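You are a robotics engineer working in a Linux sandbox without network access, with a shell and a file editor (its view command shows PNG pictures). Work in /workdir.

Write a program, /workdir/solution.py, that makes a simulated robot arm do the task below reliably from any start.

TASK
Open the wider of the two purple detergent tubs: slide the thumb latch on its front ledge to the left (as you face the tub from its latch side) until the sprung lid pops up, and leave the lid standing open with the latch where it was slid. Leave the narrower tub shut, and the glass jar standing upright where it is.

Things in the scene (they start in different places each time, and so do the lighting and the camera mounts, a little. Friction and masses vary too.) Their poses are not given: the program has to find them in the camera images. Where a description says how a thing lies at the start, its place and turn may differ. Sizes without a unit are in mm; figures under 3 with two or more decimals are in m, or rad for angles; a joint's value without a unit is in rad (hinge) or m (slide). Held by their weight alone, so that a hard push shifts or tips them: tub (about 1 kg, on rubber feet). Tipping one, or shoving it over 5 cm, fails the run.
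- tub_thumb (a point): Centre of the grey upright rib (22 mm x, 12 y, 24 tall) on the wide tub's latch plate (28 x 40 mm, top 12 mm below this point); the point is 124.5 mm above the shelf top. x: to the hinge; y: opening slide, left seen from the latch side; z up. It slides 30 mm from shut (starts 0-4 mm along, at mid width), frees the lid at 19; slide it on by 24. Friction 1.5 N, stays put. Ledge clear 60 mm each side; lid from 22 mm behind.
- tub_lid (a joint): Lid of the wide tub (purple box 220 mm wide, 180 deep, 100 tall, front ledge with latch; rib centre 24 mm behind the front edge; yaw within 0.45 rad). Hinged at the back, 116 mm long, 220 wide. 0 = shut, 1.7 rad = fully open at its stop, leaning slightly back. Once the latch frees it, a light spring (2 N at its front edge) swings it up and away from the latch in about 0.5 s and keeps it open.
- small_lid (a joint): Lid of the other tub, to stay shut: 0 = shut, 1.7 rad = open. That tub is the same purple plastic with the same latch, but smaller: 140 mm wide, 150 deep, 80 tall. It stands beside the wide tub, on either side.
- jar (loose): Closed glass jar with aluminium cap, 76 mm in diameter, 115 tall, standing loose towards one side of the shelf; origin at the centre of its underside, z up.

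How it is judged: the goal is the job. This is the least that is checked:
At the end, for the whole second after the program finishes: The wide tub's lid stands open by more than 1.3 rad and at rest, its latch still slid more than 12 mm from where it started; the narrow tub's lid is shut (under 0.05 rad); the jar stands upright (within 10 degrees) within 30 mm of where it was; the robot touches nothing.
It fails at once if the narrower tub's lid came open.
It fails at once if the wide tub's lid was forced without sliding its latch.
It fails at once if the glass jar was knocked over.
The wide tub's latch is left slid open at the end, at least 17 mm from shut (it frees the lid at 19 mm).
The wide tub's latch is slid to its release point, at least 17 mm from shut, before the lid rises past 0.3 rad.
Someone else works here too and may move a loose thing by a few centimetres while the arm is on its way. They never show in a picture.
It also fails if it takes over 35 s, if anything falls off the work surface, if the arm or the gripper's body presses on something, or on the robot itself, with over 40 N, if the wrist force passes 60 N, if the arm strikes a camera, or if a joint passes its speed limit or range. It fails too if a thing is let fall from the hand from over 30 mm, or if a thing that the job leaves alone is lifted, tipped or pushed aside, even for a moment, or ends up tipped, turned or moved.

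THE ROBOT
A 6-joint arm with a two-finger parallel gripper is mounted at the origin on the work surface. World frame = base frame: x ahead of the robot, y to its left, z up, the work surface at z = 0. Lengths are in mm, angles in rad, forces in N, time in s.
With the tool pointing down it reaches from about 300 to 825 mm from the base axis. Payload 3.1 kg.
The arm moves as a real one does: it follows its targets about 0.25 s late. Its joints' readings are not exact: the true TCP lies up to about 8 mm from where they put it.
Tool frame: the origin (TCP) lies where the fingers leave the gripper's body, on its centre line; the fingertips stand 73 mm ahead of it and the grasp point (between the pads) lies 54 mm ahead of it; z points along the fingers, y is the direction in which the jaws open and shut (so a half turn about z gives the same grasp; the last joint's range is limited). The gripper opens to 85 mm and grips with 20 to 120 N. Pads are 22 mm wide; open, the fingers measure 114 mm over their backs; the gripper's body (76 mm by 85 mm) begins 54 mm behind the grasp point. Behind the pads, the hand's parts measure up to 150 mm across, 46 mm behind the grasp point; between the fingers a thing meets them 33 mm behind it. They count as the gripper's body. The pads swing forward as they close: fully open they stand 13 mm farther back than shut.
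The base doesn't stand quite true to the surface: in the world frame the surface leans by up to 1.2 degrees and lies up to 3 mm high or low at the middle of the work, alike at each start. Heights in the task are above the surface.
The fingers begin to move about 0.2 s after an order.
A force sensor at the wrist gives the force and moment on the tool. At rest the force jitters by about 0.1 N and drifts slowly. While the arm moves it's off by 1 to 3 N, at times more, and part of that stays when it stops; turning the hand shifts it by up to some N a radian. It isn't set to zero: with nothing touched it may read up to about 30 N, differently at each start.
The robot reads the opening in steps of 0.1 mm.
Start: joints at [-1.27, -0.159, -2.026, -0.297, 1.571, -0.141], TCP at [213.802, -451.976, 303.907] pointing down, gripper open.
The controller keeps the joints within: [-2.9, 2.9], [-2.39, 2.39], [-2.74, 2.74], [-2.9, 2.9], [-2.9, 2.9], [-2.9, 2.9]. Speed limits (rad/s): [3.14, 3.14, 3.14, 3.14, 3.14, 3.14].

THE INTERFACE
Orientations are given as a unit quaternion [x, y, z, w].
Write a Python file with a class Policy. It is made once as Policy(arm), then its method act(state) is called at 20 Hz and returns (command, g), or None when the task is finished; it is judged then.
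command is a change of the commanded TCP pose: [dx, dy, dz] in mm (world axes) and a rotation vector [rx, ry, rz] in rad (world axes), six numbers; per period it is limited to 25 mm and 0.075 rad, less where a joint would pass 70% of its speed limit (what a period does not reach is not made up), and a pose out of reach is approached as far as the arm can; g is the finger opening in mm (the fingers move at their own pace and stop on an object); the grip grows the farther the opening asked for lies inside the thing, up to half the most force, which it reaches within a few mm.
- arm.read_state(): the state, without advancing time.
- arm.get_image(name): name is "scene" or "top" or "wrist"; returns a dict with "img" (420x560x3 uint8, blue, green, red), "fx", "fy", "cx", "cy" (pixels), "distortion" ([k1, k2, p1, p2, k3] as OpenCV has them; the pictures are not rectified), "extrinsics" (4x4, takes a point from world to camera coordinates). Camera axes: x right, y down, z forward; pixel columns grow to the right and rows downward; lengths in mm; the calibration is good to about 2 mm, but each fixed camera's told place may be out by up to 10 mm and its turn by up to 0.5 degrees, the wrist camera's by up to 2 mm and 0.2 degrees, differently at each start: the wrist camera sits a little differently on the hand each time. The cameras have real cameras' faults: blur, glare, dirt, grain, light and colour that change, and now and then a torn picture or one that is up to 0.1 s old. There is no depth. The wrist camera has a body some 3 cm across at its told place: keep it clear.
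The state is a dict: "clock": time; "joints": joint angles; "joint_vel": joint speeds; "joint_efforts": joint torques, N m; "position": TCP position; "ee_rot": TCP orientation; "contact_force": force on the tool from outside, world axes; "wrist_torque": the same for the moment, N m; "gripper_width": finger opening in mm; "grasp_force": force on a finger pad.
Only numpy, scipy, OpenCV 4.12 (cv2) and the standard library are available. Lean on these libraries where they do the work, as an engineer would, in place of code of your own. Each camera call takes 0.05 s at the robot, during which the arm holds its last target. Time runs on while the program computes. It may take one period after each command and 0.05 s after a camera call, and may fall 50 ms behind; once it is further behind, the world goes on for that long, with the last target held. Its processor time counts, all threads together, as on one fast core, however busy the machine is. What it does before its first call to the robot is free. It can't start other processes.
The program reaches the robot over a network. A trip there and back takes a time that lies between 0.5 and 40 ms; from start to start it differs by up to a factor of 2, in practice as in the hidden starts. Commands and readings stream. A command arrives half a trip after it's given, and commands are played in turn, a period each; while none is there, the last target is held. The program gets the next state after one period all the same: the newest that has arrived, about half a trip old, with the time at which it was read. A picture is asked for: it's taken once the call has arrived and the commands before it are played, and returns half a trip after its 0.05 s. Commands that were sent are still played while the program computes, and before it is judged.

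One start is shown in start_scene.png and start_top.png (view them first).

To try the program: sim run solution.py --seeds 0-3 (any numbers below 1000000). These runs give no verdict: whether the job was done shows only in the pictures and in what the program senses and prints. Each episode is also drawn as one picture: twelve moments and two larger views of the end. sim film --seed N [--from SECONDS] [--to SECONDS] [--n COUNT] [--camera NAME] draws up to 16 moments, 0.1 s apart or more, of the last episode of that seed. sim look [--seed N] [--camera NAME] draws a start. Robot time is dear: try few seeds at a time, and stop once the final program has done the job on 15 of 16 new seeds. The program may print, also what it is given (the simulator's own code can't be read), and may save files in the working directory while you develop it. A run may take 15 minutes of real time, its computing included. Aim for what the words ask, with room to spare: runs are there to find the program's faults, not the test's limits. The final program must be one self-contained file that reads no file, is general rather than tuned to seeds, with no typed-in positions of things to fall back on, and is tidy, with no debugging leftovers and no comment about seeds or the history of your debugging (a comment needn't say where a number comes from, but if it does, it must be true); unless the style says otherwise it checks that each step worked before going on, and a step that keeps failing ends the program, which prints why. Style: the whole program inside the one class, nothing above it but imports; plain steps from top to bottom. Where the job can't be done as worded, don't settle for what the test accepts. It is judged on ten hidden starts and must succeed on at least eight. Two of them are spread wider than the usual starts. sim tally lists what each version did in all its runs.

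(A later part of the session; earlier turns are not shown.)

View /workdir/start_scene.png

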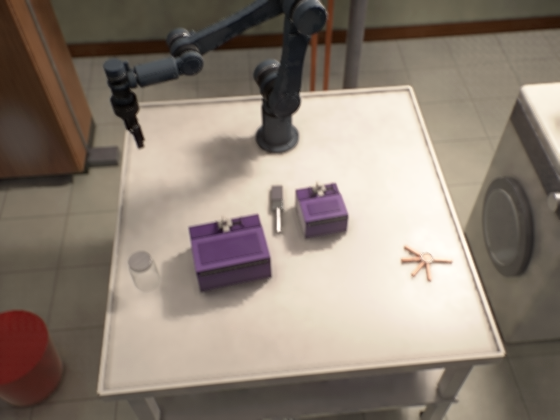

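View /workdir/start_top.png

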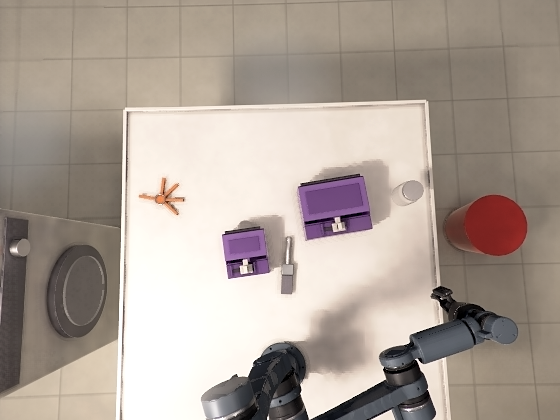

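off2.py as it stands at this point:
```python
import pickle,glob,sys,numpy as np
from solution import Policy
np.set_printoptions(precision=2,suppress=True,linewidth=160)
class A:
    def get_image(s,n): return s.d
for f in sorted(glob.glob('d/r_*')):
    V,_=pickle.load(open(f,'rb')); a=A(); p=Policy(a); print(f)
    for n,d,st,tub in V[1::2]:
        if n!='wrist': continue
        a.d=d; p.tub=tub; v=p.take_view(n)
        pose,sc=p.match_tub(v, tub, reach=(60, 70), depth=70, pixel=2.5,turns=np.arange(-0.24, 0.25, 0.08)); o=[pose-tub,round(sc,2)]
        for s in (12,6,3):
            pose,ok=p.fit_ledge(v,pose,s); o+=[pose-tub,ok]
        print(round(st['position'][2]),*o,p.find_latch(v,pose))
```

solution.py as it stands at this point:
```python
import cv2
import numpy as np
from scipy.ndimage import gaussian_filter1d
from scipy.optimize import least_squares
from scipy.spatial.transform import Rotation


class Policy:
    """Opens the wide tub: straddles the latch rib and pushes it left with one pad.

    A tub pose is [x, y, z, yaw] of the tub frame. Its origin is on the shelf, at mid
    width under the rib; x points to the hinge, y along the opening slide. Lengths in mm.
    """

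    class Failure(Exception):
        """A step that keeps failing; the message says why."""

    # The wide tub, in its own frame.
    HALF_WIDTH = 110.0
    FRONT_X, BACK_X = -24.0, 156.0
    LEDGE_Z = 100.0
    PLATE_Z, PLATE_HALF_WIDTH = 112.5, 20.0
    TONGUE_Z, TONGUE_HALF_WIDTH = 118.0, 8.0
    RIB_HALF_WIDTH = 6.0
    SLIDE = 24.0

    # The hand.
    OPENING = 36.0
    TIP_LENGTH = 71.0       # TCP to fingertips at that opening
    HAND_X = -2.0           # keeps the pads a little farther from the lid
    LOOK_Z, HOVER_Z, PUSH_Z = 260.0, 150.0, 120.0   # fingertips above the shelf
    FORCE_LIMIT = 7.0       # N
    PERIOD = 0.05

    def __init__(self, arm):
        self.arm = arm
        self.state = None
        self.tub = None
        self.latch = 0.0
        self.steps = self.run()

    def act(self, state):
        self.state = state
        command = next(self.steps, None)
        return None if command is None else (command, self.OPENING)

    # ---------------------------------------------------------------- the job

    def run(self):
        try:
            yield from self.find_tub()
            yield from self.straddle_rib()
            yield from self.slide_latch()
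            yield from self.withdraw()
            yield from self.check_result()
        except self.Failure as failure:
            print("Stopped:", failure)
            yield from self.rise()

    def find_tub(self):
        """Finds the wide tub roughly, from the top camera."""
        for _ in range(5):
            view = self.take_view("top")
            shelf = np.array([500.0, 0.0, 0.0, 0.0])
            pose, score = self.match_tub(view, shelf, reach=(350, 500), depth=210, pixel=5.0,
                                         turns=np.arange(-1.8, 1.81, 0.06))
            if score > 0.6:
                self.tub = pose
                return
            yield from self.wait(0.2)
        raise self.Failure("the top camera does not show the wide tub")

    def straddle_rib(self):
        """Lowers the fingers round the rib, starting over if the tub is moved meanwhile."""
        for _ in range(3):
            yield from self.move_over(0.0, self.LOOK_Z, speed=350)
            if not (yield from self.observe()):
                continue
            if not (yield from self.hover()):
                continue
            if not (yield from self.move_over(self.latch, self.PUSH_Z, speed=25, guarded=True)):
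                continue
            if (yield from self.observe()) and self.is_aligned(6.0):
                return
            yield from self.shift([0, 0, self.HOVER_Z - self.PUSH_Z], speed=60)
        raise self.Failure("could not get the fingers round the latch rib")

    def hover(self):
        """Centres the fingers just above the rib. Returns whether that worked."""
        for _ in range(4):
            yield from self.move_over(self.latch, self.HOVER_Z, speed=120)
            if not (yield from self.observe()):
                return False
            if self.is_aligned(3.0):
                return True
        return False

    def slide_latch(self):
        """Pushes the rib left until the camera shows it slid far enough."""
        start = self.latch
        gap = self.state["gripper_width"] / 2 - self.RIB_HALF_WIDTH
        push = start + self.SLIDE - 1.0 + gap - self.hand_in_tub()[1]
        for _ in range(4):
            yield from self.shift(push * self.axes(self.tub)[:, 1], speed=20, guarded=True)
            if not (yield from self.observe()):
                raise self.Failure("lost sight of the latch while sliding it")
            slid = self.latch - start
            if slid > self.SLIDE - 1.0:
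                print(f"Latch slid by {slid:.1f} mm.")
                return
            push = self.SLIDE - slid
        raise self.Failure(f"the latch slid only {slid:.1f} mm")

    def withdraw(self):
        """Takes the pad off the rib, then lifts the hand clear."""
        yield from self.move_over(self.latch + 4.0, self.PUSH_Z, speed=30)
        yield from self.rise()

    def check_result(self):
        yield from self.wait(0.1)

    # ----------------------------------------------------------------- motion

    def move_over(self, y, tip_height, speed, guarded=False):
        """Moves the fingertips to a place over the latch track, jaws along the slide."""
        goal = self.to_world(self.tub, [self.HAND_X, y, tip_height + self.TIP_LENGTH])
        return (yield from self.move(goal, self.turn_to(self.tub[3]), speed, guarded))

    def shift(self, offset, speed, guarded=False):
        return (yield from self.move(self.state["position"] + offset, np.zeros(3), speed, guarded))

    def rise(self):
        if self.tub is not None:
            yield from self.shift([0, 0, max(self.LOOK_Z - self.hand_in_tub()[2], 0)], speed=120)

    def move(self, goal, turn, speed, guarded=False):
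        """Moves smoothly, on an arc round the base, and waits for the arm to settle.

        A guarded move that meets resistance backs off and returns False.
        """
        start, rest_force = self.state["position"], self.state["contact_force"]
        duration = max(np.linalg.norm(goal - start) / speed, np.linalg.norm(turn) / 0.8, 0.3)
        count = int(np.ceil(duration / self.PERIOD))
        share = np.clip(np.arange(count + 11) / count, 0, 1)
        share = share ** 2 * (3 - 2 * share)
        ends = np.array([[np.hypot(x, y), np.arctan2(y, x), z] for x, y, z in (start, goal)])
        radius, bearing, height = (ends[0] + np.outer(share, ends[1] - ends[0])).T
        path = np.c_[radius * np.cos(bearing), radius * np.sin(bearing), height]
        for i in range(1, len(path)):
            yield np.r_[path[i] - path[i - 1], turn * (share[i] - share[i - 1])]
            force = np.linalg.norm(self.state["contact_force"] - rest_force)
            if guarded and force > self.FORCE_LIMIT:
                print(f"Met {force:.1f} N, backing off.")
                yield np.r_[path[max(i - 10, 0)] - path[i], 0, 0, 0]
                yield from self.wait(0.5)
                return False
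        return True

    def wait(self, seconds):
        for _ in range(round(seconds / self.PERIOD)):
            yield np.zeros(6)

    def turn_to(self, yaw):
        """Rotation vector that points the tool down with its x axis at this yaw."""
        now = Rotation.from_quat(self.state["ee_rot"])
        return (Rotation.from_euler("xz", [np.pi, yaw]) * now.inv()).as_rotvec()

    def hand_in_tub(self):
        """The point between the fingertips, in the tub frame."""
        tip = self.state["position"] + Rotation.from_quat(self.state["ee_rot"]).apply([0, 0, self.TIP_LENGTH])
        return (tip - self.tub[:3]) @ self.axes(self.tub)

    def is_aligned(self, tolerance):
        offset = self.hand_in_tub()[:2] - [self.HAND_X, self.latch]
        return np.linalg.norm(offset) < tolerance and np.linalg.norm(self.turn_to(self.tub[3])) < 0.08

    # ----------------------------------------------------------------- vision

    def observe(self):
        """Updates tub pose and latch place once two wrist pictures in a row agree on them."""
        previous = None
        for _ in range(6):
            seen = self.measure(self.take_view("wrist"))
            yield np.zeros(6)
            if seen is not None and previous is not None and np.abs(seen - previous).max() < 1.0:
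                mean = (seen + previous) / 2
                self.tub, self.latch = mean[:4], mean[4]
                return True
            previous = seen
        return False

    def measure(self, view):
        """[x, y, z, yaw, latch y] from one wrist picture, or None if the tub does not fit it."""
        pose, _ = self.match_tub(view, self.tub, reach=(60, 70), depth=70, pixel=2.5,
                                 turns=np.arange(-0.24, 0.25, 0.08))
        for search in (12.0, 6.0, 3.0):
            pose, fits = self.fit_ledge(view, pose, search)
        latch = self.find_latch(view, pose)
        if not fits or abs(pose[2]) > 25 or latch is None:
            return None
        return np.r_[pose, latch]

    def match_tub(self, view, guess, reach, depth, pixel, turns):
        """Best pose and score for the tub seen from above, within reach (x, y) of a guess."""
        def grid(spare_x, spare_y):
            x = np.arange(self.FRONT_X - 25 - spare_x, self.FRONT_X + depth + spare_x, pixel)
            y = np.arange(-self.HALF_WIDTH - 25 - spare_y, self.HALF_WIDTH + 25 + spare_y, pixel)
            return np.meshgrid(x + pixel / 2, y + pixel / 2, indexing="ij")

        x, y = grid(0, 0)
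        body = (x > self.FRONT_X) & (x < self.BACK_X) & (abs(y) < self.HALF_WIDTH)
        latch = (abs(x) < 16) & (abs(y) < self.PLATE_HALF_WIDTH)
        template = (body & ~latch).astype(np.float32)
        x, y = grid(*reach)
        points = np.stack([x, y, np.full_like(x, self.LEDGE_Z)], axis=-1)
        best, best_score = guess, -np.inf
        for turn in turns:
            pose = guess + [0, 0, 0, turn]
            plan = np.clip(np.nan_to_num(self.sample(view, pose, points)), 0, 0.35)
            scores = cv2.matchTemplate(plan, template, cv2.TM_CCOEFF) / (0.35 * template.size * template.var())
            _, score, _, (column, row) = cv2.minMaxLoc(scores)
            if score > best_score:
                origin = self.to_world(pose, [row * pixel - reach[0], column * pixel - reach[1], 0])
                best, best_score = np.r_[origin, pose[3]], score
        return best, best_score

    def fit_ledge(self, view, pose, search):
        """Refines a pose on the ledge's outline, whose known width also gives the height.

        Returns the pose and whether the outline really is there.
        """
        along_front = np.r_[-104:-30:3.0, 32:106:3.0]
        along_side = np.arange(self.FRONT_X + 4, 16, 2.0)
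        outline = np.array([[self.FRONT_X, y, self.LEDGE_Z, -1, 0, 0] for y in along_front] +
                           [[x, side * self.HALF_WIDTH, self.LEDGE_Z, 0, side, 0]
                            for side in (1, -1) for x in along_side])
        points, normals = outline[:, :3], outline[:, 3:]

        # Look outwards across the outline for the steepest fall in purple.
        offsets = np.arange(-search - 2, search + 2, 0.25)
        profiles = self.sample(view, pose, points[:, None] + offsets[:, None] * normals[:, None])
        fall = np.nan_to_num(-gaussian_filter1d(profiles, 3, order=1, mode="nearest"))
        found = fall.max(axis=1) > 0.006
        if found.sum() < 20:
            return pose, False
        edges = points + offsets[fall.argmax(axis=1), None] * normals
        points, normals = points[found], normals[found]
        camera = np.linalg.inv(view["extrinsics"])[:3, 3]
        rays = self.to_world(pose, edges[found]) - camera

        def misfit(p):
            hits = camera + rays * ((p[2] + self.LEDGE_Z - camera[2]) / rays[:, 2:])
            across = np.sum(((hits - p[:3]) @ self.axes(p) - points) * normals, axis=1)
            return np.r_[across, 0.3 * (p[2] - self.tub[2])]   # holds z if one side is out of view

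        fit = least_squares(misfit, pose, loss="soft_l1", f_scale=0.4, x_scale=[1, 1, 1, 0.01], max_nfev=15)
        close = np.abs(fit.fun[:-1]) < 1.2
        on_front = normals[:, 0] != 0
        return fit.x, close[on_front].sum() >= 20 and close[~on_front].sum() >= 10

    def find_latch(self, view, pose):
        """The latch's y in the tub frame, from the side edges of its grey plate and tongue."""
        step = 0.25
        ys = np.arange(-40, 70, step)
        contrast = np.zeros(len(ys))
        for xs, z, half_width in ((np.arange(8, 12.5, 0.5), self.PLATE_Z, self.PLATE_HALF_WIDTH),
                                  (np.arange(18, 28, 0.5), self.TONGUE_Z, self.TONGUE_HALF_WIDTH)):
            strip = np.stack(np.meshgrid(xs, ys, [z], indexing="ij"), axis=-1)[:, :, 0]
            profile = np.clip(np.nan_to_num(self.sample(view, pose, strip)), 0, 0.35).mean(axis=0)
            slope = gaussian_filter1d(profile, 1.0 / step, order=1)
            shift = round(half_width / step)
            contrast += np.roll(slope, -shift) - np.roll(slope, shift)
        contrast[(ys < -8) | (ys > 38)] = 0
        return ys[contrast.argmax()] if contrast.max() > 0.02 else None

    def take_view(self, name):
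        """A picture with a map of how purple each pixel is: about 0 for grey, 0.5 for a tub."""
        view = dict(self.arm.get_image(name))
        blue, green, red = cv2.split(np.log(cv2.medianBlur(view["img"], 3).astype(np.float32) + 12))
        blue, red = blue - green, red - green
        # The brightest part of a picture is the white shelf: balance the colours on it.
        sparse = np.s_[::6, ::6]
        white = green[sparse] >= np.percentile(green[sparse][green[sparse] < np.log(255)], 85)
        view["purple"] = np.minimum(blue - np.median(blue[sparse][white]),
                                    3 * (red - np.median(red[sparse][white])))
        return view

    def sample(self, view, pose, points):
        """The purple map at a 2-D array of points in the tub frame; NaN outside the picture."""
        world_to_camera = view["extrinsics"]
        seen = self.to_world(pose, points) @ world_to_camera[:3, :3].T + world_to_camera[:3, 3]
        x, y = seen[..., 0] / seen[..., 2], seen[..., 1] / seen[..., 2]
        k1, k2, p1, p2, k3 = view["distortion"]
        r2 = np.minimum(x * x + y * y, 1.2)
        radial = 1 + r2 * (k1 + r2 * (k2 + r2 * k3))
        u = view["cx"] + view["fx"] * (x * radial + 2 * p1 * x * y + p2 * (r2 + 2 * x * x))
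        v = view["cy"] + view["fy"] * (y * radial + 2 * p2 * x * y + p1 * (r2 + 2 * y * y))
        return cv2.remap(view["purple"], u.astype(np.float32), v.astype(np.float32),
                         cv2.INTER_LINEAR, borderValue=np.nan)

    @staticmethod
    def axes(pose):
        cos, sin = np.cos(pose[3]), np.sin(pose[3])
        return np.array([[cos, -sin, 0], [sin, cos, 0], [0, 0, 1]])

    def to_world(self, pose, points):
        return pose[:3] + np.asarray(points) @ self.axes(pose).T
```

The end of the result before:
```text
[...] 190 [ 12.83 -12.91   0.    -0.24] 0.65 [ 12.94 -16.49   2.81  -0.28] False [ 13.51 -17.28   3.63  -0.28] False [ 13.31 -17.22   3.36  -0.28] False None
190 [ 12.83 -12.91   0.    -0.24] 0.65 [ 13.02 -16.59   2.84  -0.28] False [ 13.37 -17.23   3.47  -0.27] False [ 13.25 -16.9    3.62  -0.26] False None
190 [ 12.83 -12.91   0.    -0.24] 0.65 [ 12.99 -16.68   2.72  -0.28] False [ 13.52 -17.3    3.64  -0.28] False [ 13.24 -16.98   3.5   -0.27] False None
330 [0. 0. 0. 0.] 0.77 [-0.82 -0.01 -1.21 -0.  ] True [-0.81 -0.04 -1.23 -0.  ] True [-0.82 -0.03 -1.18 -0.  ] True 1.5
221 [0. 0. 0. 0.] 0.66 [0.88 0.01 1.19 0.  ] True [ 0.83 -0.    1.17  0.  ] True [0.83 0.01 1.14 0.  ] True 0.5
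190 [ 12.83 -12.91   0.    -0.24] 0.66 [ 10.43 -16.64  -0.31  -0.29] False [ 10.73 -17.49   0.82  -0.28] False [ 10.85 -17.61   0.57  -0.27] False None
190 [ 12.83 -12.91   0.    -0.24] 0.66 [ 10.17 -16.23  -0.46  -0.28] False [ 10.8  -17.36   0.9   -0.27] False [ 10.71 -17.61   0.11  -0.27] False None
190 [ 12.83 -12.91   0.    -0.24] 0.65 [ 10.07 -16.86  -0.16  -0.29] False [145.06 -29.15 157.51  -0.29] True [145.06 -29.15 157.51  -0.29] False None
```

```bash
cd /workdir; python3 - <<'E'
s=open('solution.py').read()
def rep(a,b):
    global s
    assert s.count(a)==1,a
    s=s.replace(a,b)
def between(a,b,new):
    global s
    i=s.index(a); j=s.index(b,i); s=s[:i]+new+s[j:]
rep("    SLIDE = 24.0\n","    SLIDE = 24.0\n    HINGE_X, HINGE_Z, LID_LENGTH = 152.0, 110.0, 116.0\n")
rep("260.0, 150.0, 120.0","260.0, 150.0, 122.0")
between("            pose, score = self.match_tub(view, shelf","            if score > 0.6",
"""            score, pose = self.match_tub(view, shelf, reach=(350, 500), depth=210, pixel=5.0,
                                         turns=np.arange(-1.8, 1.81, 0.06))[0]
""")
between("        start = self.latch\n","        for _ in range(4):\n            yield from self.shift(push","        start = self.latch\n")
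between("            yield from self.shift(push","            if not (yield","""            free_play = self.state["gripper_width"] / 2 - self.RIB_HALF_WIDTH
            gap = max(self.latch + free_play - self.hand_in_tub()[1], 0.0)
            push = gap + start + self.SLIDE - self.latch
            yield from self.shift(push * self.axes(self.tub)[:, 1], speed=20, guarded=True)
""")
rep("            push = self.SLIDE - slid\n","")
between("    def check_result","    # ----------------------------------------------------------------- motion",'''    def check_result(self):
        """Tilts the wrist camera towards the hinge and checks lid and latch."""
        goal = self.to_world(self.tub, [-20.0, 0.0, 390.0])
        yield from self.move(goal, -0.4 * self.axes(self.tub)[:, 1], speed=150)
        for _ in range(6):
            view = self.take_view("wrist")
            angle, latch = self.find_lid_angle(view), self.find_latch(view, self.tub)
            if angle > 1.5 and latch is not None and latch > self.RELEASE:
                print(f"Done: lid open at {angle:.2f} rad, latch {latch:.1f} mm from shut.")
                return
            yield from self.wait(0.2)
        raise self.Failure("the lid is not seen standing open with the latch slid")

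''')
rep("    SLIDE = 24.0\n","    SLIDE, RELEASE = 24.0, 19.0\n")
between("    def measure(","    def match_tub",'''    def measure(self, view):
        """[x, y, z, yaw, latch y] from one wrist picture, or None if the tub does not fit it."""
        for pose in self.candidates(view):
            for search in (12.0, 6.0, 3.0):
                pose, fits = self.fit_ledge(view, pose, search)
            latch = self.find_latch(view, pose) if fits else None
            if latch is not None:
                return np.r_[pose, latch]
        return None

    def candidates(self, view):
        """Poses to fit from: where the tub was last seen, then where it may have been moved to."""
        yield self.tub
        matches = self.match_tub(view, self.tub, reach=(70, 80), depth=70, pixel=2.5,
                                 turns=np.arange(-0.32, 0.33, 0.08))
        for _, pose in matches[:4]:
            yield pose

''')
rep('"""Best pose and score for the tub seen from above, within reach (x, y) of a guess."""','"""(score, pose) for each turn, best first, within reach (x, y) of a guess."""')
between("        best, best_score = guess","    def fit_ledge",'''        matches = []
        for turn in turns:
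            pose = guess + [0, 0, 0, turn]
            plan = np.clip(np.nan_to_num(self.sample(view, "purple", pose, points)) / 0.25, 0, 1)
            scores = cv2.matchTemplate(plan, template, cv2.TM_CCOEFF) / (template.size * template.var())
            _, score, _, (column, row) = cv2.minMaxLoc(scores)
            origin = self.to_world(pose, [row * pixel - reach[0], column * pixel - reach[1], 0])
            matches.append((score, np.r_[origin, pose[3]]))
        return sorted(matches, key=lambda match: -match[0])

''')
rep("self.sample(view, pose, points[:, None]",'self.sample(view, "purple", pose, points[:, None]')
rep("        points, normals = points[found], normals[found]\n","""        sides_in_view = [side for side in (1, -1) if np.isfinite(profiles[normals[:, 1] == side]).mean() > 0.8]
        points, normals = points[found], normals[found]
""")
between("            hits = camera","    def find_latch",'''            scale = (p[2] + self.LEDGE_Z - camera[2]) / rays[:, 2]
            hits = camera + rays * scale[:, None]
            across = np.sum(((hits - p[:3]) @ self.axes(p) - points) * normals, axis=1)
            return np.r_[across / scale, 0.3 * (p[2] - self.tub[2])]   # holds z if a side is out of view

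        fit = least_squares(misfit, pose, loss="soft_l1", f_scale=0.4, x_scale=[1, 1, 1, 0.01], max_nfev=15)
        if abs(fit.x[2]) > 25:
            return pose, False
        matched = normals[np.abs(fit.fun[:-1]) < 1.2]
        side_counts = [np.sum(matched[:, 1] == side) for side in sides_in_view]
        return fit.x, np.sum(matched[:, 0] == -1) >= 20 and min(side_counts, default=0) >= 6

''')
rep("profile = np.clip(np.nan_to_num(self.sample(view, pose, strip)), 0, 0.35).mean(axis=0)","""grey = self.sample(view, "brightness", pose, strip) - self.sample(view, "purple", pose, strip)""")
rep("slope = gaussian_filter1d(profile, 1.0 / step, order=1)","slope = np.nan_to_num(gaussian_filter1d(grey.mean(axis=0), 1.0 / step, order=1))")
rep("contrast += np.roll(slope, -shift) - np.roll(slope, shift)","contrast += np.minimum(np.roll(slope, shift), -np.roll(slope, -shift))")
rep("    def take_view",'''    def find_lid_angle(self, view):
        """The lid angle whose free edge lies where the purple ends; below 1.4 for a shut lid."""
        angles, ys = np.meshgrid(np.arange(1.0, 2.0, 0.01), np.arange(-100, 101, 4.0), indexing="ij")
        edge = np.stack([self.HINGE_X - self.LID_LENGTH * np.cos(angles), ys,
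                         self.HINGE_Z + self.LID_LENGTH * np.sin(angles)], axis=-1)
        profile = np.nan_to_num(self.sample(view, "purple", self.tub, edge)).mean(axis=1)
        return angles[gaussian_filter1d(profile, 2, order=1, mode="nearest").argmin(), 0]

    def take_view''')
rep('''"""A picture with a map of how purple each pixel is: about 0 for grey, 0.5 for a tub."""''','''"""A picture with two maps: log brightness, and purple (about 0 for grey, 0.5 for a tub)."""''')
rep('''        view["purple"] =''','''        view["brightness"] = green
        view["purple"] =''')
rep("def sample(self, view, pose, points):","def sample(self, view, channel, pose, points):")
rep("The purple map at","A view's map at")
rep('cv2.remap(view["purple"]','cv2.remap(view[channel]')
open('solution.py','w').write(s)
E
sed -i "s/if k!='purple'/if k not in('purple','brightness')/" wrap.txt
cat > off2.py <<'E'
import pickle,glob,sys,time,numpy as np
from solution import Policy
np.set_printoptions(precision=2,suppress=True,linewidth=160)
class A:
    def get_image(s,n): return s.d
for f in sorted(glob.glob('d/r_*')):
    V,T=pickle.load(open(f,'rb')); a=A(); p=Policy(a); print(f)
    a.d=V[0][1]; print(p.match_tub(p.take_view(''),np.array([500.,0,0,0]),(350,500),210,5.,np.arange(-1.8,1.81,.06))[0])
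    for n,d,st,tub in V[1:]:
        if n!='wrist': continue
        a.d=d; p.tub=tub; t=time.time(); v=p.take_view(n)
        print(round(st['position'][2]),p.measure(v),round(time.time()-t,3))
    print('lid',p.find_lid_angle(v))
    F=np.array([s['contact_force'] for s in T if s['position'][2]<195]); print(((F-F[10])@p.axes(tub))[:110:4].T)
E
python3 off2.py
```

```text
d/r_410_-290.pkl
(0.7770193219184875, array([ 410., -290.,    0.,    0.]))
333 [ 395.79 -256.68   -4.06    0.01    3.75] 0.034
333 [ 395.83 -256.66   -4.02    0.01    3.75] 0.031
218 [ 396.09 -257.32   -4.01    0.02    3.5 ] 0.008
218 [ 396.1  -257.31   -3.97    0.01    3.5 ] 0.008
187 [ 396.43 -257.42   -3.5     0.02    3.5 ] 0.008
187 [ 396.41 -257.4    -3.51    0.02    3.5 ] 0.007
187 [ 396.21 -257.86   -3.5     0.01   24.75] 0.008
187 [ 396.23 -257.84   -3.5     0.01   24.75] 0.008
187 [ 396.23 -257.86   -3.5     0.01   24.75] 0.008
187 [ 396.2  -257.85   -3.5     0.01   24.75] 0.01
187 [ 396.19 -257.83   -3.5     0.02   24.75] 0.008
187 [ 396.2  -257.86   -3.5     0.02   24.75] 0.008
lid 1.0
[[ 0.35  0.36  0.21 -0.02 -0.05 -0.31  0.11  0.12  0.37  1.62  2.43 -2.29 -1.19 -0.95 -0.65 -0.15  0.01  0.74  0.12]
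 [ 0.08 -0.12  0.24  0.    0.12  0.07  0.06 -0.06 -0.06 -2.82 -4.21 -3.43 -1.75 -1.84 -1.68 -1.74 -1.61 -1.65 -1.01]
 [ 0.33 -0.35  0.21  0.01  0.02 -0.03 -0.06  0.   -0.83 -2.01 -0.91  2.27  1.54  1.31  0.6   0.06 -0.27  0.09 -1.92]]
d/r_474_-290.pkl
(0.8688133358955383, array([ 474.36, -290.16,    0.  ,    0.6 ]))
333 [ 483.32 -296.42   -5.45    0.62    2.  ] 0.013
333 [ 483.32 -296.4    -5.38    0.62    2.  ] 0.011
216 [ 483.55 -296.52   -3.66    0.62    1.75] 0.01
216 [ 483.61 -296.53   -3.63    0.62    1.75] 0.009
187 [ 483.78 -296.61   -3.06    0.63    1.5 ] 0.009
187 [ 483.86 -296.58   -3.03    0.62    1.75] 0.008
187 [ 483.8  -296.97   -3.04    0.63   24.25] 0.008
187 [ 483.81 -296.96   -3.04    0.63   24.25] 0.008
327 [ 483.03 -296.88   -5.44    0.63   24.75] 0.008
328 [ 483.37 -296.6    -5.33    0.63   24.75] 0.009
384 [ 484.17 -296.2    -6.58    0.62   25.25] 0.01
lid 1.7400000000000007
[[-0.21  0.21 -0.25 -0.13 -0.09  0.13  0.35 -0.44  0.01  0.2   0.44  0.22  0.13  0.15  0.26  0.12  0.09 -0.12  0.07  0.17  0.11  0.02]
 [ 0.12  0.07  0.22  0.07 -0.04  0.32 -1.75 -0.43 -0.4  -3.13 -2.84 -2.47 -1.9  -1.81 -1.63 -1.77 -1.69 -0.17 -0.22 -0.11 -0.17 -0.17]
 [-0.17  0.08 -0.11  0.06  0.12  0.33  1.51  0.2   0.08 -2.52 -2.84 -2.84 -1.76 -1.4  -0.84  0.2   0.44 -0.21  0.11  0.13  0.12 -0.53]]
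d/r_626_113.pkl
(0.7889782786369324, array([626.59, 113.47,   0.  ,  -0.84]))
332 [608.98 117.73  -1.47  -0.83   1.25] 0.011
332 [608.91 117.79  -1.49  -0.83   1.25] 0.011
220 [626.39 108.47  -0.74  -0.83   1.25] 0.028
220 [626.42 108.34  -0.49  -0.83   1.25] 0.027
220 [626.37 108.61  -0.43  -0.83   1.25] 0.007
220 [626.37 108.59  -0.44  -0.83   1.25] 0.007
220 [626.37 108.6   -0.46  -0.83   1.25] 0.007
191 [626.74 108.42   0.16  -0.82   1.25] 0.008
191 [626.72 108.39   0.18  -0.82   1.25] 0.008
191 [626.73 108.42   0.15  -0.82   1.25] 0.008
191 [626.73 108.41   0.15  -0.82   1.25] 0.008
191 [626.74 108.38   0.15  -0.82   1.25] 0.008
191 [626.73 108.41   0.13  -0.82   1.25] 0.007
329 [625.43 108.63  -1.57  -0.83   1.5 ] 0.008
330 [625.46 108.65  -1.64  -0.83   1.5 ] 0.008
221 [626.37 108.55  -0.42  -0.83   1.25] 0.008
221 [626.35 108.55  -0.44  -0.83   1.25] 0.008
190 [626.77 108.36   0.16  -0.83   1.25] 0.008
190 [626.78 108.35   0.18  -0.83   1.25] 0.008
190 [626.76 108.37   0.18  -0.83   1.25] 0.008
190 [626.75 108.4    0.15  -0.83   1.25] 0.008
190 [626.73 108.38   0.14  -0.83   1.25] 0.008
190 [626.76 108.37   0.17  -0.83   1.25] 0.008
329 [625.51 108.55  -1.59  -0.83   1.5 ] 0.008
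330 [625.54 108.54  -1.64  -0.83   1.5 ] 0.008
221 [626.35 108.58  -0.45  -0.83   1.25] 0.008
221 [626.36 108.54  -0.45  -0.83   1.25] 0.009
190 [626.77 108.39   0.2   -0.83   1.5 ] 0.008
190 [626.76 108.41   0.14  -0.83   1.5 ] 0.008
190 [626.75 108.41   0.15  -0.82   1.5 ] 0.008
190 [626.76 108.38   0.18  -0.83   1.5 ] 0.008
190 [626.75 108.41   0.16  -0.82   1.5 ] 0.008
190 [626.76 108.41   0.21  -0.83   1.5 ] 0.008
lid 1.0
[[-0.21 -0.07  0.01 -0.08 -0.04  0.06  0.14  0.23  0.14  0.04 -0.06  0.01  0.11 -0.03 -0.27  0.03  0.02  0.14  0.1 ]
 [ 0.17 -0.3  -0.09 -0.21 -0.02 -0.04  0.07  0.09  0.04  0.03  0.04  0.11 -1.03 -0.19 -0.15 -0.    0.02 -0.11  0.27]
 [-0.1  -0.03 -0.06 -0.09 -0.09 -0.09 -2.14 -0.2  -0.1  -0.18 -0.07 -0.05 -1.2  -0.29 -0.16 -0.24 -0.12 -0.1   0.49]]
```

```bash
cd /workdir; python3 - <<'E'
s=open('solution.py').read()
a='            force = np.linalg.norm(self.state["contact_force"] - rest_force)\n'
assert a in s
s=s.replace(a,'            force = (rest_force - self.state["contact_force"]) @ direction\n')
s=s.replace("        duration = max(np.linalg.norm(goal - start) / speed,","        distance = np.linalg.norm(goal - start)\n        direction = (goal - start) / max(distance, 1e-6)\n        duration = max(distance / speed,")
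s=s.replace("FORCE_LIMIT = 7.0       # N","FORCE_LIMIT = 7.0       # N, against the direction of a guarded move")
open('solution.py','w').write(s)
E
cat solution.py wrap.txt > dbg.py; sim run dbg.py --seeds 2-7
```

```text
seed 2: ran (16.17 s, 0.1 s of it while the program computed)
  peaks (forces smoothed over 0.04 s; joint_speed as a share of its limit): {'wrist_N': 3.26, 'joint_speed': 0.29}; upsets: ['tub was moved 19 mm at 3.8 s']
  printed:
    2.9 True 2 [608.95 117.76  -1.48  -0.83] 1.25 hand [ 22.05 -23.42 262.15] F [-0.09 -1.69 -6.59]
    4.7 True 2 [626.43 108.45  -0.65  -0.83] 1.25 hand [-20.89  -5.12 149.31] F [-0.04 -1.68 -6.27]
    5.7 True 2 [626.38 108.61  -0.43  -0.83] 1.25 hand [ -0.75   0.33 149.53] F [-0.17 -1.58 -6.48]
    7.6 True 2 [626.68 108.42   0.11  -0.83] 1.25 hand [ -3.66   2.12 121.53] F [-0.23 -1.67 -6.58]
    10.2 True 2 [626.3  108.38   0.11  -0.83] 24.0 hand [ -2.94  37.35 121.68] F [-0.61 -3.99 -7.14]
    11.2 True 2 [626.24 108.36   0.11  -0.83] 25.75 hand [ -3.29  38.84 121.62] F [-0.46 -3.91 -5.6 ]
    Latch slid by 24.5 mm.
    Done: lid open at 1.71 rad, latch 25.0 mm from shut.
    /workdir/d/r_626_113.pkl
seed 3: ran (14.72 s, 0.09 s of it while the program computed)
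  peaks (forces smoothed over 0.04 s; joint_speed as a share of its limit): {'wrist_N': 4.31, 'joint_speed': 0.27}; upsets: ['tub was moved 25 mm at 1.3 s']
  printed:
    2.4 True 2 [ 395.81 -256.67   -4.04    0.01] 3.75 hand [ 10.21 -36.26 265.83] F [1.7  0.05 0.05]
    4.2 True 2 [ 396.12 -257.33   -3.99    0.01] 3.75 hand [ -2.05   4.61 150.16] F [2.04 0.02 0.17]
    6.1 True 2 [ 396.33 -257.44   -3.57    0.02] 3.5 hand [ -2.05   4.29 121.41] F [ 2.02 -0.03  0.1 ]
    8.7 True 2 [ 396.12 -257.86   -3.57    0.02] 26.5 hand [ -2.    39.65 121.38] F [ 1.96 -1.68  0.72]
    9.8 True 2 [ 396.11 -257.9    -3.57    0.02] 27.5 hand [ -2.02  40.67 121.37] F [ 2.24 -1.62  0.95]
    Latch slid by 24.0 mm.
    Done: lid open at 1.71 rad, latch 29.0 mm from shut.
    /workdir/d/r_410_-290.pkl
seed 4: ran (14.26 s, 0.09 s of it while the program computed)
  peaks (forces smoothed over 0.04 s; joint_speed as a share of its limit): {'wrist_N': 3.64, 'joint_speed': 0.31}
  printed:
    3.0 True 2 [481.29 233.3   -4.59  -0.07] 3.0 hand [-12.04 -44.43 264.89] F [-4.83 -0.74 -1.68]
    4.8 True 2 [482.05 232.81  -4.16  -0.07] 3.0 hand [ -2.85   3.6  149.78] F [-4.83 -0.57 -1.38]
    6.8 True 2 [482.5  232.78  -3.49  -0.07] 3.0 hand [ -2.52   3.05 121.15] F [-4.91 -0.68 -1.57]
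    9.3 True 2 [482.38 231.9   -3.49  -0.07] 26.5 hand [ -2.52  39.96 121.14] F [-4.38 -2.37 -0.16]
    Latch slid by 23.5 mm.
    Done: lid open at 1.71 rad, latch 27.2 mm from shut.
    /workdir/d/r_483_231.pkl
seed 5: ran (13.45 s, 0.08 s of it while the program computed)
  peaks (forces smoothed over 0.04 s; joint_speed as a share of its limit): {'wrist_N': 4.12, 'joint_speed': 0.23}
  printed:
    2.2 True 2 [ 408.66 -233.1    -7.41   -0.03] 1.5 hand [ -6.14  -4.55 269.36] F [ 0.51 -5.9  -1.07]
    4.0 True 2 [ 408.78 -232.96   -5.78   -0.03] 0.5 hand [ -2.16   1.55 148.36] F [ 0.93 -5.98 -0.96]
    5.9 True 2 [ 409.06 -233.02   -5.23   -0.03] 0.5 hand [ -2.36   0.46 121.32] F [ 0.91 -6.01 -0.88]
    8.5 True 2 [ 408.53 -233.71   -5.23   -0.03] 23.875 hand [ -1.45  37.5  121.44] F [ 2.11 -7.33  0.  ]
    Latch slid by 23.4 mm.
    Done: lid open at 1.73 rad, latch 25.2 mm from shut.
    /workdir/d/r_405_-234.pkl
seed 6: ran (15.07 s, 0.07 s of it while the program computed)
  peaks (forces smoothed over 0.04 s; joint_speed as a share of its limit): {'wrist_N': 4.16, 'joint_speed': 0.34}
  printed:
    2.9 True 2 [364.21 209.85  -3.93   0.33] 0.25 hand [-24.78 -37.75 264.36] F [-3.27  5.88  0.7 ]
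    4.7 True 2 [364.54 209.06  -3.32   0.33] 0.5 hand [ -2.27   1.21 149.25] F [-3.35  5.6   0.88]
    6.5 True 2 [365.06 209.08  -2.68   0.33] -0.125 hand [ -2.48   0.74 121.26] F [-3.32  5.92  0.81]
    9.1 True 2 [364.99 208.45  -2.68   0.33] 22.5 hand [ -2.15  36.58 121.33] F [-2.39  4.51  0.03]
    10.2 True 2 [364.97 208.43  -2.68   0.33] 24.0 hand [ -2.13  37.96 121.3 ] F [-1.97  4.69  0.93]
    Latch slid by 24.1 mm.
    Done: lid open at 1.70 rad, latch 25.5 mm from shut.
    /workdir/d/r_366_210.pkl
seed 7: ran (13.15 s, 0.07 s of it while the program computed)
  peaks (forces smoothed over 0.04 s; joint_speed as a share of its limit): {'wrist_N': 3.5, 'joint_speed': 0.27}
  printed:
    2.1 True 2 [ 463.77 -250.84   -4.19   -0.19] 0.75 hand [  2.78  -9.85 266.07] F [ 0.94 -4.19  0.55]
    3.9 True 2 [ 464.42 -251.19   -3.46   -0.19] 0.375 hand [ -2.55   1.22 149.39] F [ 0.85 -4.27  0.56]
    5.7 True 2 [ 464.65 -251.1    -3.26   -0.19] 0.0 hand [ -2.18   0.66 121.63] F [ 0.95 -4.05  0.49]
    8.3 True 2 [ 464.34 -251.54   -3.26   -0.19] 23.875 hand [ -1.93  36.21 121.62] F [ 0.88 -5.82 -0.17]
    Latch slid by 23.9 mm.
    Done: lid open at 1.71 rad, latch 24.8 mm from shut.
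    /workdir/d/r_468_-258.pkl
seed 2 drawn, picture: /workdir/pics/film_14_2.png
seed 3 drawn, picture: /workdir/pics/film_14_3.png
seed 4 drawn, picture: /workdir/pics/film_14_4.png
seed 5 drawn, picture: /workdir/pics/film_14_5.png
seed 6 drawn, picture: /workdir/pics/film_14_6.png
seed 7 drawn, picture: /workdir/pics/film_14_7.png
6 run
```

View /workdir/pics/film_14_3.png

```bash
cd /workdir; cat solution.py; python3 off2.py | grep -A1 pkl
```

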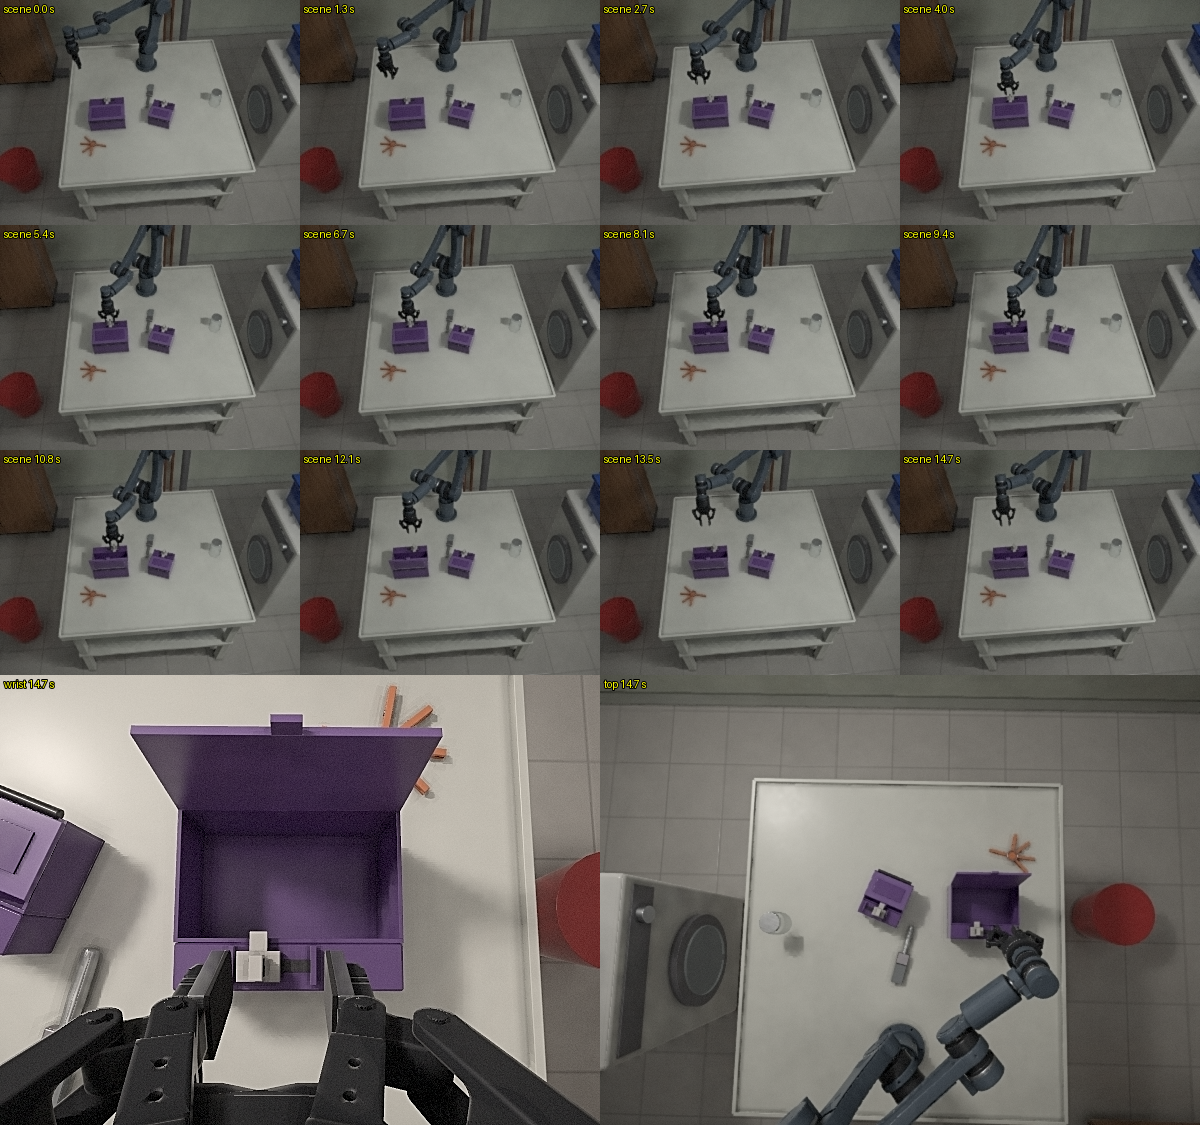

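```text
import cv2
import numpy as np
from scipy.ndimage import gaussian_filter1d
from scipy.optimize import least_squares
from scipy.spatial.transform import Rotation


class Policy:
    """Opens the wide tub: straddles the latch rib and pushes it left with one pad.

    A tub pose is [x, y, z, yaw] of the tub frame. Its origin is on the shelf, at mid
    width under the rib; x points to the hinge, y along the opening slide. Lengths in mm.
    """

    class Failure(Exception):
        """A step that keeps failing; the message says why."""

    # The wide tub, in its own frame.
    HALF_WIDTH = 110.0
    FRONT_X, BACK_X = -24.0, 156.0
    LEDGE_Z = 100.0
    PLATE_Z, PLATE_HALF_WIDTH = 112.5, 20.0
    TONGUE_Z, TONGUE_HALF_WIDTH = 118.0, 8.0
    RIB_HALF_WIDTH = 6.0
    SLIDE, RELEASE = 24.0, 19.0
    HINGE_X, HINGE_Z, LID_LENGTH = 152.0, 110.0, 116.0

    # The hand.
    OPENING = 36.0
    TIP_LENGTH = 71.0       # TCP to fingertips at that opening
    HAND_X = -2.0           # keeps the pads a little farther from the lid
    LOOK_Z, HOVER_Z, PUSH_Z = 260.0, 150.0, 122.0   # fingertips above the shelf
    FORCE_LIMIT = 7.0       # N, against the direction of a guarded move
    PERIOD = 0.05

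    def __init__(self, arm):
        self.arm = arm
        self.state = None
        self.tub = None
        self.latch = 0.0
        self.steps = self.run()

    def act(self, state):
        self.state = state
        command = next(self.steps, None)
        return None if command is None else (command, self.OPENING)

    # ---------------------------------------------------------------- the job

    def run(self):
        try:
            yield from self.find_tub()
            yield from self.straddle_rib()
            yield from self.slide_latch()
            yield from self.withdraw()
            yield from self.check_result()
        except self.Failure as failure:
            print("Stopped:", failure)
            yield from self.rise()

    def find_tub(self):
        """Finds the wide tub roughly, from the top camera."""
        for _ in range(5):
            view = self.take_view("top")
            shelf = np.array([500.0, 0.0, 0.0, 0.0])
            score, pose = self.match_tub(view, shelf, reach=(350, 500), depth=210, pixel=5.0,
                                         turns=np.arange(-1.8, 1.81, 0.06))[0]
            if score > 0.6:
                self.tub = pose
                return
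            yield from self.wait(0.2)
        raise self.Failure("the top camera does not show the wide tub")

    def straddle_rib(self):
        """Lowers the fingers round the rib, starting over if the tub is moved meanwhile."""
        for _ in range(3):
            yield from self.move_over(0.0, self.LOOK_Z, speed=350)
            if not (yield from self.observe()):
                continue
            if not (yield from self.hover()):
                continue
            if not (yield from self.move_over(self.latch, self.PUSH_Z, speed=25, guarded=True)):
                continue
            if (yield from self.observe()) and self.is_aligned(6.0):
                return
            yield from self.shift([0, 0, self.HOVER_Z - self.PUSH_Z], speed=60)
        raise self.Failure("could not get the fingers round the latch rib")

    def hover(self):
        """Centres the fingers just above the rib. Returns whether that worked."""
        for _ in range(4):
            yield from self.move_over(self.latch, self.HOVER_Z, speed=120)
            if not (yield from self.observe()):
                return False
            if self.is_aligned(3.0):
                return True
        return False

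    def slide_latch(self):
        """Pushes the rib left until the camera shows it slid far enough."""
        start = self.latch
        for _ in range(4):
            free_play = self.state["gripper_width"] / 2 - self.RIB_HALF_WIDTH
            gap = max(self.latch + free_play - self.hand_in_tub()[1], 0.0)
            push = gap + start + self.SLIDE - self.latch
            yield from self.shift(push * self.axes(self.tub)[:, 1], speed=20, guarded=True)
            if not (yield from self.observe()):
                raise self.Failure("lost sight of the latch while sliding it")
            slid = self.latch - start
            if slid > self.SLIDE - 1.0:
                print(f"Latch slid by {slid:.1f} mm.")
                return
        raise self.Failure(f"the latch slid only {slid:.1f} mm")

    def withdraw(self):
        """Takes the pad off the rib, then lifts the hand clear."""
        yield from self.move_over(self.latch + 4.0, self.PUSH_Z, speed=30)
        yield from self.rise()

    def check_result(self):
        """Tilts the wrist camera towards the hinge and checks lid and latch."""
        goal = self.to_world(self.tub, [-20.0, 0.0, 390.0])
        yield from self.move(goal, -0.4 * self.axes(self.tub)[:, 1], speed=150)
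        for _ in range(6):
            view = self.take_view("wrist")
            angle, latch = self.find_lid_angle(view), self.find_latch(view, self.tub)
            if angle > 1.5 and latch is not None and latch > self.RELEASE:
                print(f"Done: lid open at {angle:.2f} rad, latch {latch:.1f} mm from shut.")
                return
            yield from self.wait(0.2)
        raise self.Failure("the lid is not seen standing open with the latch slid")

    # ----------------------------------------------------------------- motion

    def move_over(self, y, tip_height, speed, guarded=False):
        """Moves the fingertips to a place over the latch track, jaws along the slide."""
        goal = self.to_world(self.tub, [self.HAND_X, y, tip_height + self.TIP_LENGTH])
        return (yield from self.move(goal, self.turn_to(self.tub[3]), speed, guarded))

    def shift(self, offset, speed, guarded=False):
        return (yield from self.move(self.state["position"] + offset, np.zeros(3), speed, guarded))

    def rise(self):
        if self.tub is not None:
            yield from self.shift([0, 0, max(self.LOOK_Z - self.hand_in_tub()[2], 0)], speed=120)

    def move(self, goal, turn, speed, guarded=False):
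        """Moves smoothly, on an arc round the base, and waits for the arm to settle.

        A guarded move that meets resistance backs off and returns False.
        """
        start, rest_force = self.state["position"], self.state["contact_force"]
        distance = np.linalg.norm(goal - start)
        direction = (goal - start) / max(distance, 1e-6)
        duration = max(distance / speed, np.linalg.norm(turn) / 0.8, 0.3)
        count = int(np.ceil(duration / self.PERIOD))
        share = np.clip(np.arange(count + 11) / count, 0, 1)
        share = share ** 2 * (3 - 2 * share)
        ends = np.array([[np.hypot(x, y), np.arctan2(y, x), z] for x, y, z in (start, goal)])
        radius, bearing, height = (ends[0] + np.outer(share, ends[1] - ends[0])).T
        path = np.c_[radius * np.cos(bearing), radius * np.sin(bearing), height]
        for i in range(1, len(path)):
            yield np.r_[path[i] - path[i - 1], turn * (share[i] - share[i - 1])]
            force = (rest_force - self.state["contact_force"]) @ direction
            if guarded and force > self.FORCE_LIMIT:
                print(f"Met {force:.1f} N, backing off.")
                yield np.r_[path[max(i - 10, 0)] - path[i], 0, 0, 0]
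                yield from self.wait(0.5)
                return False
        return True

    def wait(self, seconds):
        for _ in range(round(seconds / self.PERIOD)):
            yield np.zeros(6)

    def turn_to(self, yaw):
        """Rotation vector that points the tool down with its x axis at this yaw."""
        now = Rotation.from_quat(self.state["ee_rot"])
        return (Rotation.from_euler("xz", [np.pi, yaw]) * now.inv()).as_rotvec()

    def hand_in_tub(self):
        """The point between the fingertips, in the tub frame."""
        tip = self.state["position"] + Rotation.from_quat(self.state["ee_rot"]).apply([0, 0, self.TIP_LENGTH])
        return (tip - self.tub[:3]) @ self.axes(self.tub)

    def is_aligned(self, tolerance):
        offset = self.hand_in_tub()[:2] - [self.HAND_X, self.latch]
        return np.linalg.norm(offset) < tolerance and np.linalg.norm(self.turn_to(self.tub[3])) < 0.08

    # ----------------------------------------------------------------- vision

    def observe(self):
        """Updates tub pose and latch place once two wrist pictures in a row agree on them."""
        previous = None
        for _ in range(6):
            seen = self.measure(self.take_view("wrist"))
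            yield np.zeros(6)
            if seen is not None and previous is not None and np.abs(seen - previous).max() < 1.0:
                mean = (seen + previous) / 2
                self.tub, self.latch = mean[:4], mean[4]
                return True
            previous = seen
        return False

    def measure(self, view):
        """[x, y, z, yaw, latch y] from one wrist picture, or None if the tub does not fit it."""
        for pose in self.candidates(view):
            for search in (12.0, 6.0, 3.0):
                pose, fits = self.fit_ledge(view, pose, search)
            latch = self.find_latch(view, pose) if fits else None
            if latch is not None:
                return np.r_[pose, latch]
        return None

    def candidates(self, view):
        """Poses to fit from: where the tub was last seen, then where it may have been moved to."""
        yield self.tub
        matches = self.match_tub(view, self.tub, reach=(70, 80), depth=70, pixel=2.5,
                                 turns=np.arange(-0.32, 0.33, 0.08))
        for _, pose in matches[:4]:
            yield pose

    def match_tub(self, view, guess, reach, depth, pixel, turns):
        """(score, pose) for each turn, best first, within reach (x, y) of a guess."""
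        def grid(spare_x, spare_y):
            x = np.arange(self.FRONT_X - 25 - spare_x, self.FRONT_X + depth + spare_x, pixel)
            y = np.arange(-self.HALF_WIDTH - 25 - spare_y, self.HALF_WIDTH + 25 + spare_y, pixel)
            return np.meshgrid(x + pixel / 2, y + pixel / 2, indexing="ij")

        x, y = grid(0, 0)
        body = (x > self.FRONT_X) & (x < self.BACK_X) & (abs(y) < self.HALF_WIDTH)
        latch = (abs(x) < 16) & (abs(y) < self.PLATE_HALF_WIDTH)
        template = (body & ~latch).astype(np.float32)
        x, y = grid(*reach)
        points = np.stack([x, y, np.full_like(x, self.LEDGE_Z)], axis=-1)
        matches = []
        for turn in turns:
            pose = guess + [0, 0, 0, turn]
            plan = np.clip(np.nan_to_num(self.sample(view, "purple", pose, points)) / 0.25, 0, 1)
            scores = cv2.matchTemplate(plan, template, cv2.TM_CCOEFF) / (template.size * template.var())
            _, score, _, (column, row) = cv2.minMaxLoc(scores)
            origin = self.to_world(pose, [row * pixel - reach[0], column * pixel - reach[1], 0])
            matches.append((score, np.r_[origin, pose[3]]))
        return sorted(matches, key=lambda match: -match[0])

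    def fit_ledge(self, view, pose, search):
        """Refines a pose on the ledge's outline, whose known width also gives the height.

        Returns the pose and whether the outline really is there.
        """
        along_front = np.r_[-104:-30:3.0, 32:106:3.0]
        along_side = np.arange(self.FRONT_X + 4, 16, 2.0)
        outline = np.array([[self.FRONT_X, y, self.LEDGE_Z, -1, 0, 0] for y in along_front] +
                           [[x, side * self.HALF_WIDTH, self.LEDGE_Z, 0, side, 0]
                            for side in (1, -1) for x in along_side])
        points, normals = outline[:, :3], outline[:, 3:]

        # Look outwards across the outline for the steepest fall in purple.
        offsets = np.arange(-search - 2, search + 2, 0.25)
        profiles = self.sample(view, "purple", pose, points[:, None] + offsets[:, None] * normals[:, None])
        fall = np.nan_to_num(-gaussian_filter1d(profiles, 3, order=1, mode="nearest"))
        found = fall.max(axis=1) > 0.006
        if found.sum() < 20:
            return pose, False
        edges = points + offsets[fall.argmax(axis=1), None] * normals
        sides_in_view = [side for side in (1, -1) if np.isfinite(profiles[normals[:, 1] == side]).mean() > 0.8]
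        points, normals = points[found], normals[found]
        camera = np.linalg.inv(view["extrinsics"])[:3, 3]
        rays = self.to_world(pose, edges[found]) - camera

        def misfit(p):
            scale = (p[2] + self.LEDGE_Z - camera[2]) / rays[:, 2]
            hits = camera + rays * scale[:, None]
            across = np.sum(((hits - p[:3]) @ self.axes(p) - points) * normals, axis=1)
            return np.r_[across / scale, 0.3 * (p[2] - self.tub[2])]   # holds z if a side is out of view

        fit = least_squares(misfit, pose, loss="soft_l1", f_scale=0.4, x_scale=[1, 1, 1, 0.01], max_nfev=15)
        if abs(fit.x[2]) > 25:
            return pose, False
        matched = normals[np.abs(fit.fun[:-1]) < 1.2]
        side_counts = [np.sum(matched[:, 1] == side) for side in sides_in_view]
        return fit.x, np.sum(matched[:, 0] == -1) >= 20 and min(side_counts, default=0) >= 6

    def find_latch(self, view, pose):
        """The latch's y in the tub frame, from the side edges of its grey plate and tongue."""
        step = 0.25
        ys = np.arange(-40, 70, step)
        contrast = np.zeros(len(ys))
        for xs, z, half_width in ((np.arange(8, 12.5, 0.5), self.PLATE_Z, self.PLATE_HALF_WIDTH),
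                                  (np.arange(18, 28, 0.5), self.TONGUE_Z, self.TONGUE_HALF_WIDTH)):
            strip = np.stack(np.meshgrid(xs, ys, [z], indexing="ij"), axis=-1)[:, :, 0]
            grey = self.sample(view, "brightness", pose, strip) - self.sample(view, "purple", pose, strip)
            slope = np.nan_to_num(gaussian_filter1d(grey.mean(axis=0), 1.0 / step, order=1))
            shift = round(half_width / step)
            contrast += np.minimum(np.roll(slope, shift), -np.roll(slope, -shift))
        contrast[(ys < -8) | (ys > 38)] = 0
        return ys[contrast.argmax()] if contrast.max() > 0.02 else None

    def find_lid_angle(self, view):
        """The lid angle whose free edge lies where the purple ends; below 1.4 for a shut lid."""
        angles, ys = np.meshgrid(np.arange(1.0, 2.0, 0.01), np.arange(-100, 101, 4.0), indexing="ij")
        edge = np.stack([self.HINGE_X - self.LID_LENGTH * np.cos(angles), ys,
                         self.HINGE_Z + self.LID_LENGTH * np.sin(angles)], axis=-1)
        profile = np.nan_to_num(self.sample(view, "purple", self.tub, edge)).mean(axis=1)
        return angles[gaussian_filter1d(profile, 2, order=1, mode="nearest").argmin(), 0]

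    def take_view(self, name):
        """A picture with two maps: log brightness, and purple (about 0 for grey, 0.5 for a tub)."""
        view = dict(self.arm.get_image(name))
        blue, green, red = cv2.split(np.log(cv2.medianBlur(view["img"], 3).astype(np.float32) + 12))
        blue, red = blue - green, red - green
        # The brightest part of a picture is the white shelf: balance the colours on it.
        sparse = np.s_[::6, ::6]
        white = green[sparse] >= np.percentile(green[sparse][green[sparse] < np.log(255)], 85)
        view["brightness"] = green
        view["purple"] = np.minimum(blue - np.median(blue[sparse][white]),
                                    3 * (red - np.median(red[sparse][white])))
        return view

    def sample(self, view, channel, pose, points):
        """A view's map at a 2-D array of points in the tub frame; NaN outside the picture."""
        world_to_camera = view["extrinsics"]
        seen = self.to_world(pose, points) @ world_to_camera[:3, :3].T + world_to_camera[:3, 3]
        x, y = seen[..., 0] / seen[..., 2], seen[..., 1] / seen[..., 2]
        k1, k2, p1, p2, k3 = view["distortion"]
        r2 = np.minimum(x * x + y * y, 1.2)
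        radial = 1 + r2 * (k1 + r2 * (k2 + r2 * k3))
        u = view["cx"] + view["fx"] * (x * radial + 2 * p1 * x * y + p2 * (r2 + 2 * x * x))
        v = view["cy"] + view["fy"] * (y * radial + 2 * p2 * x * y + p1 * (r2 + 2 * y * y))
        return cv2.remap(view[channel], u.astype(np.float32), v.astype(np.float32),
                         cv2.INTER_LINEAR, borderValue=np.nan)

    @staticmethod
    def axes(pose):
        cos, sin = np.cos(pose[3]), np.sin(pose[3])
        return np.array([[cos, -sin, 0], [sin, cos, 0], [0, 0, 1]])

    def to_world(self, pose, points):
        return pose[:3] + np.asarray(points) @ self.axes(pose).T
d/r_366_210.pkl
(0.849273145198822, array([366.98, 210.07,   0.  ,   0.3 ]))
--
d/r_405_-234.pkl
(0.8595589399337769, array([ 405.75, -234.77,    0.  ,   -0.06]))
--
d/r_410_-290.pkl
(0.7770193219184875, array([ 410., -290.,    0.,    0.]))
--
d/r_468_-258.pkl
(0.8241034746170044, array([ 468.21, -258.48,    0.  ,   -0.18]))
--
d/r_474_-290.pkl
(0.8688133358955383, array([ 474.36, -290.16,    0.  ,    0.6 ]))
--
d/r_483_231.pkl
(0.8033172488212585, array([483.85, 231.39,   0.  ,  -0.06]))
--
d/r_626_113.pkl
(0.7889782786369324, array([626.59, 113.47,   0.  ,  -0.84]))
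```

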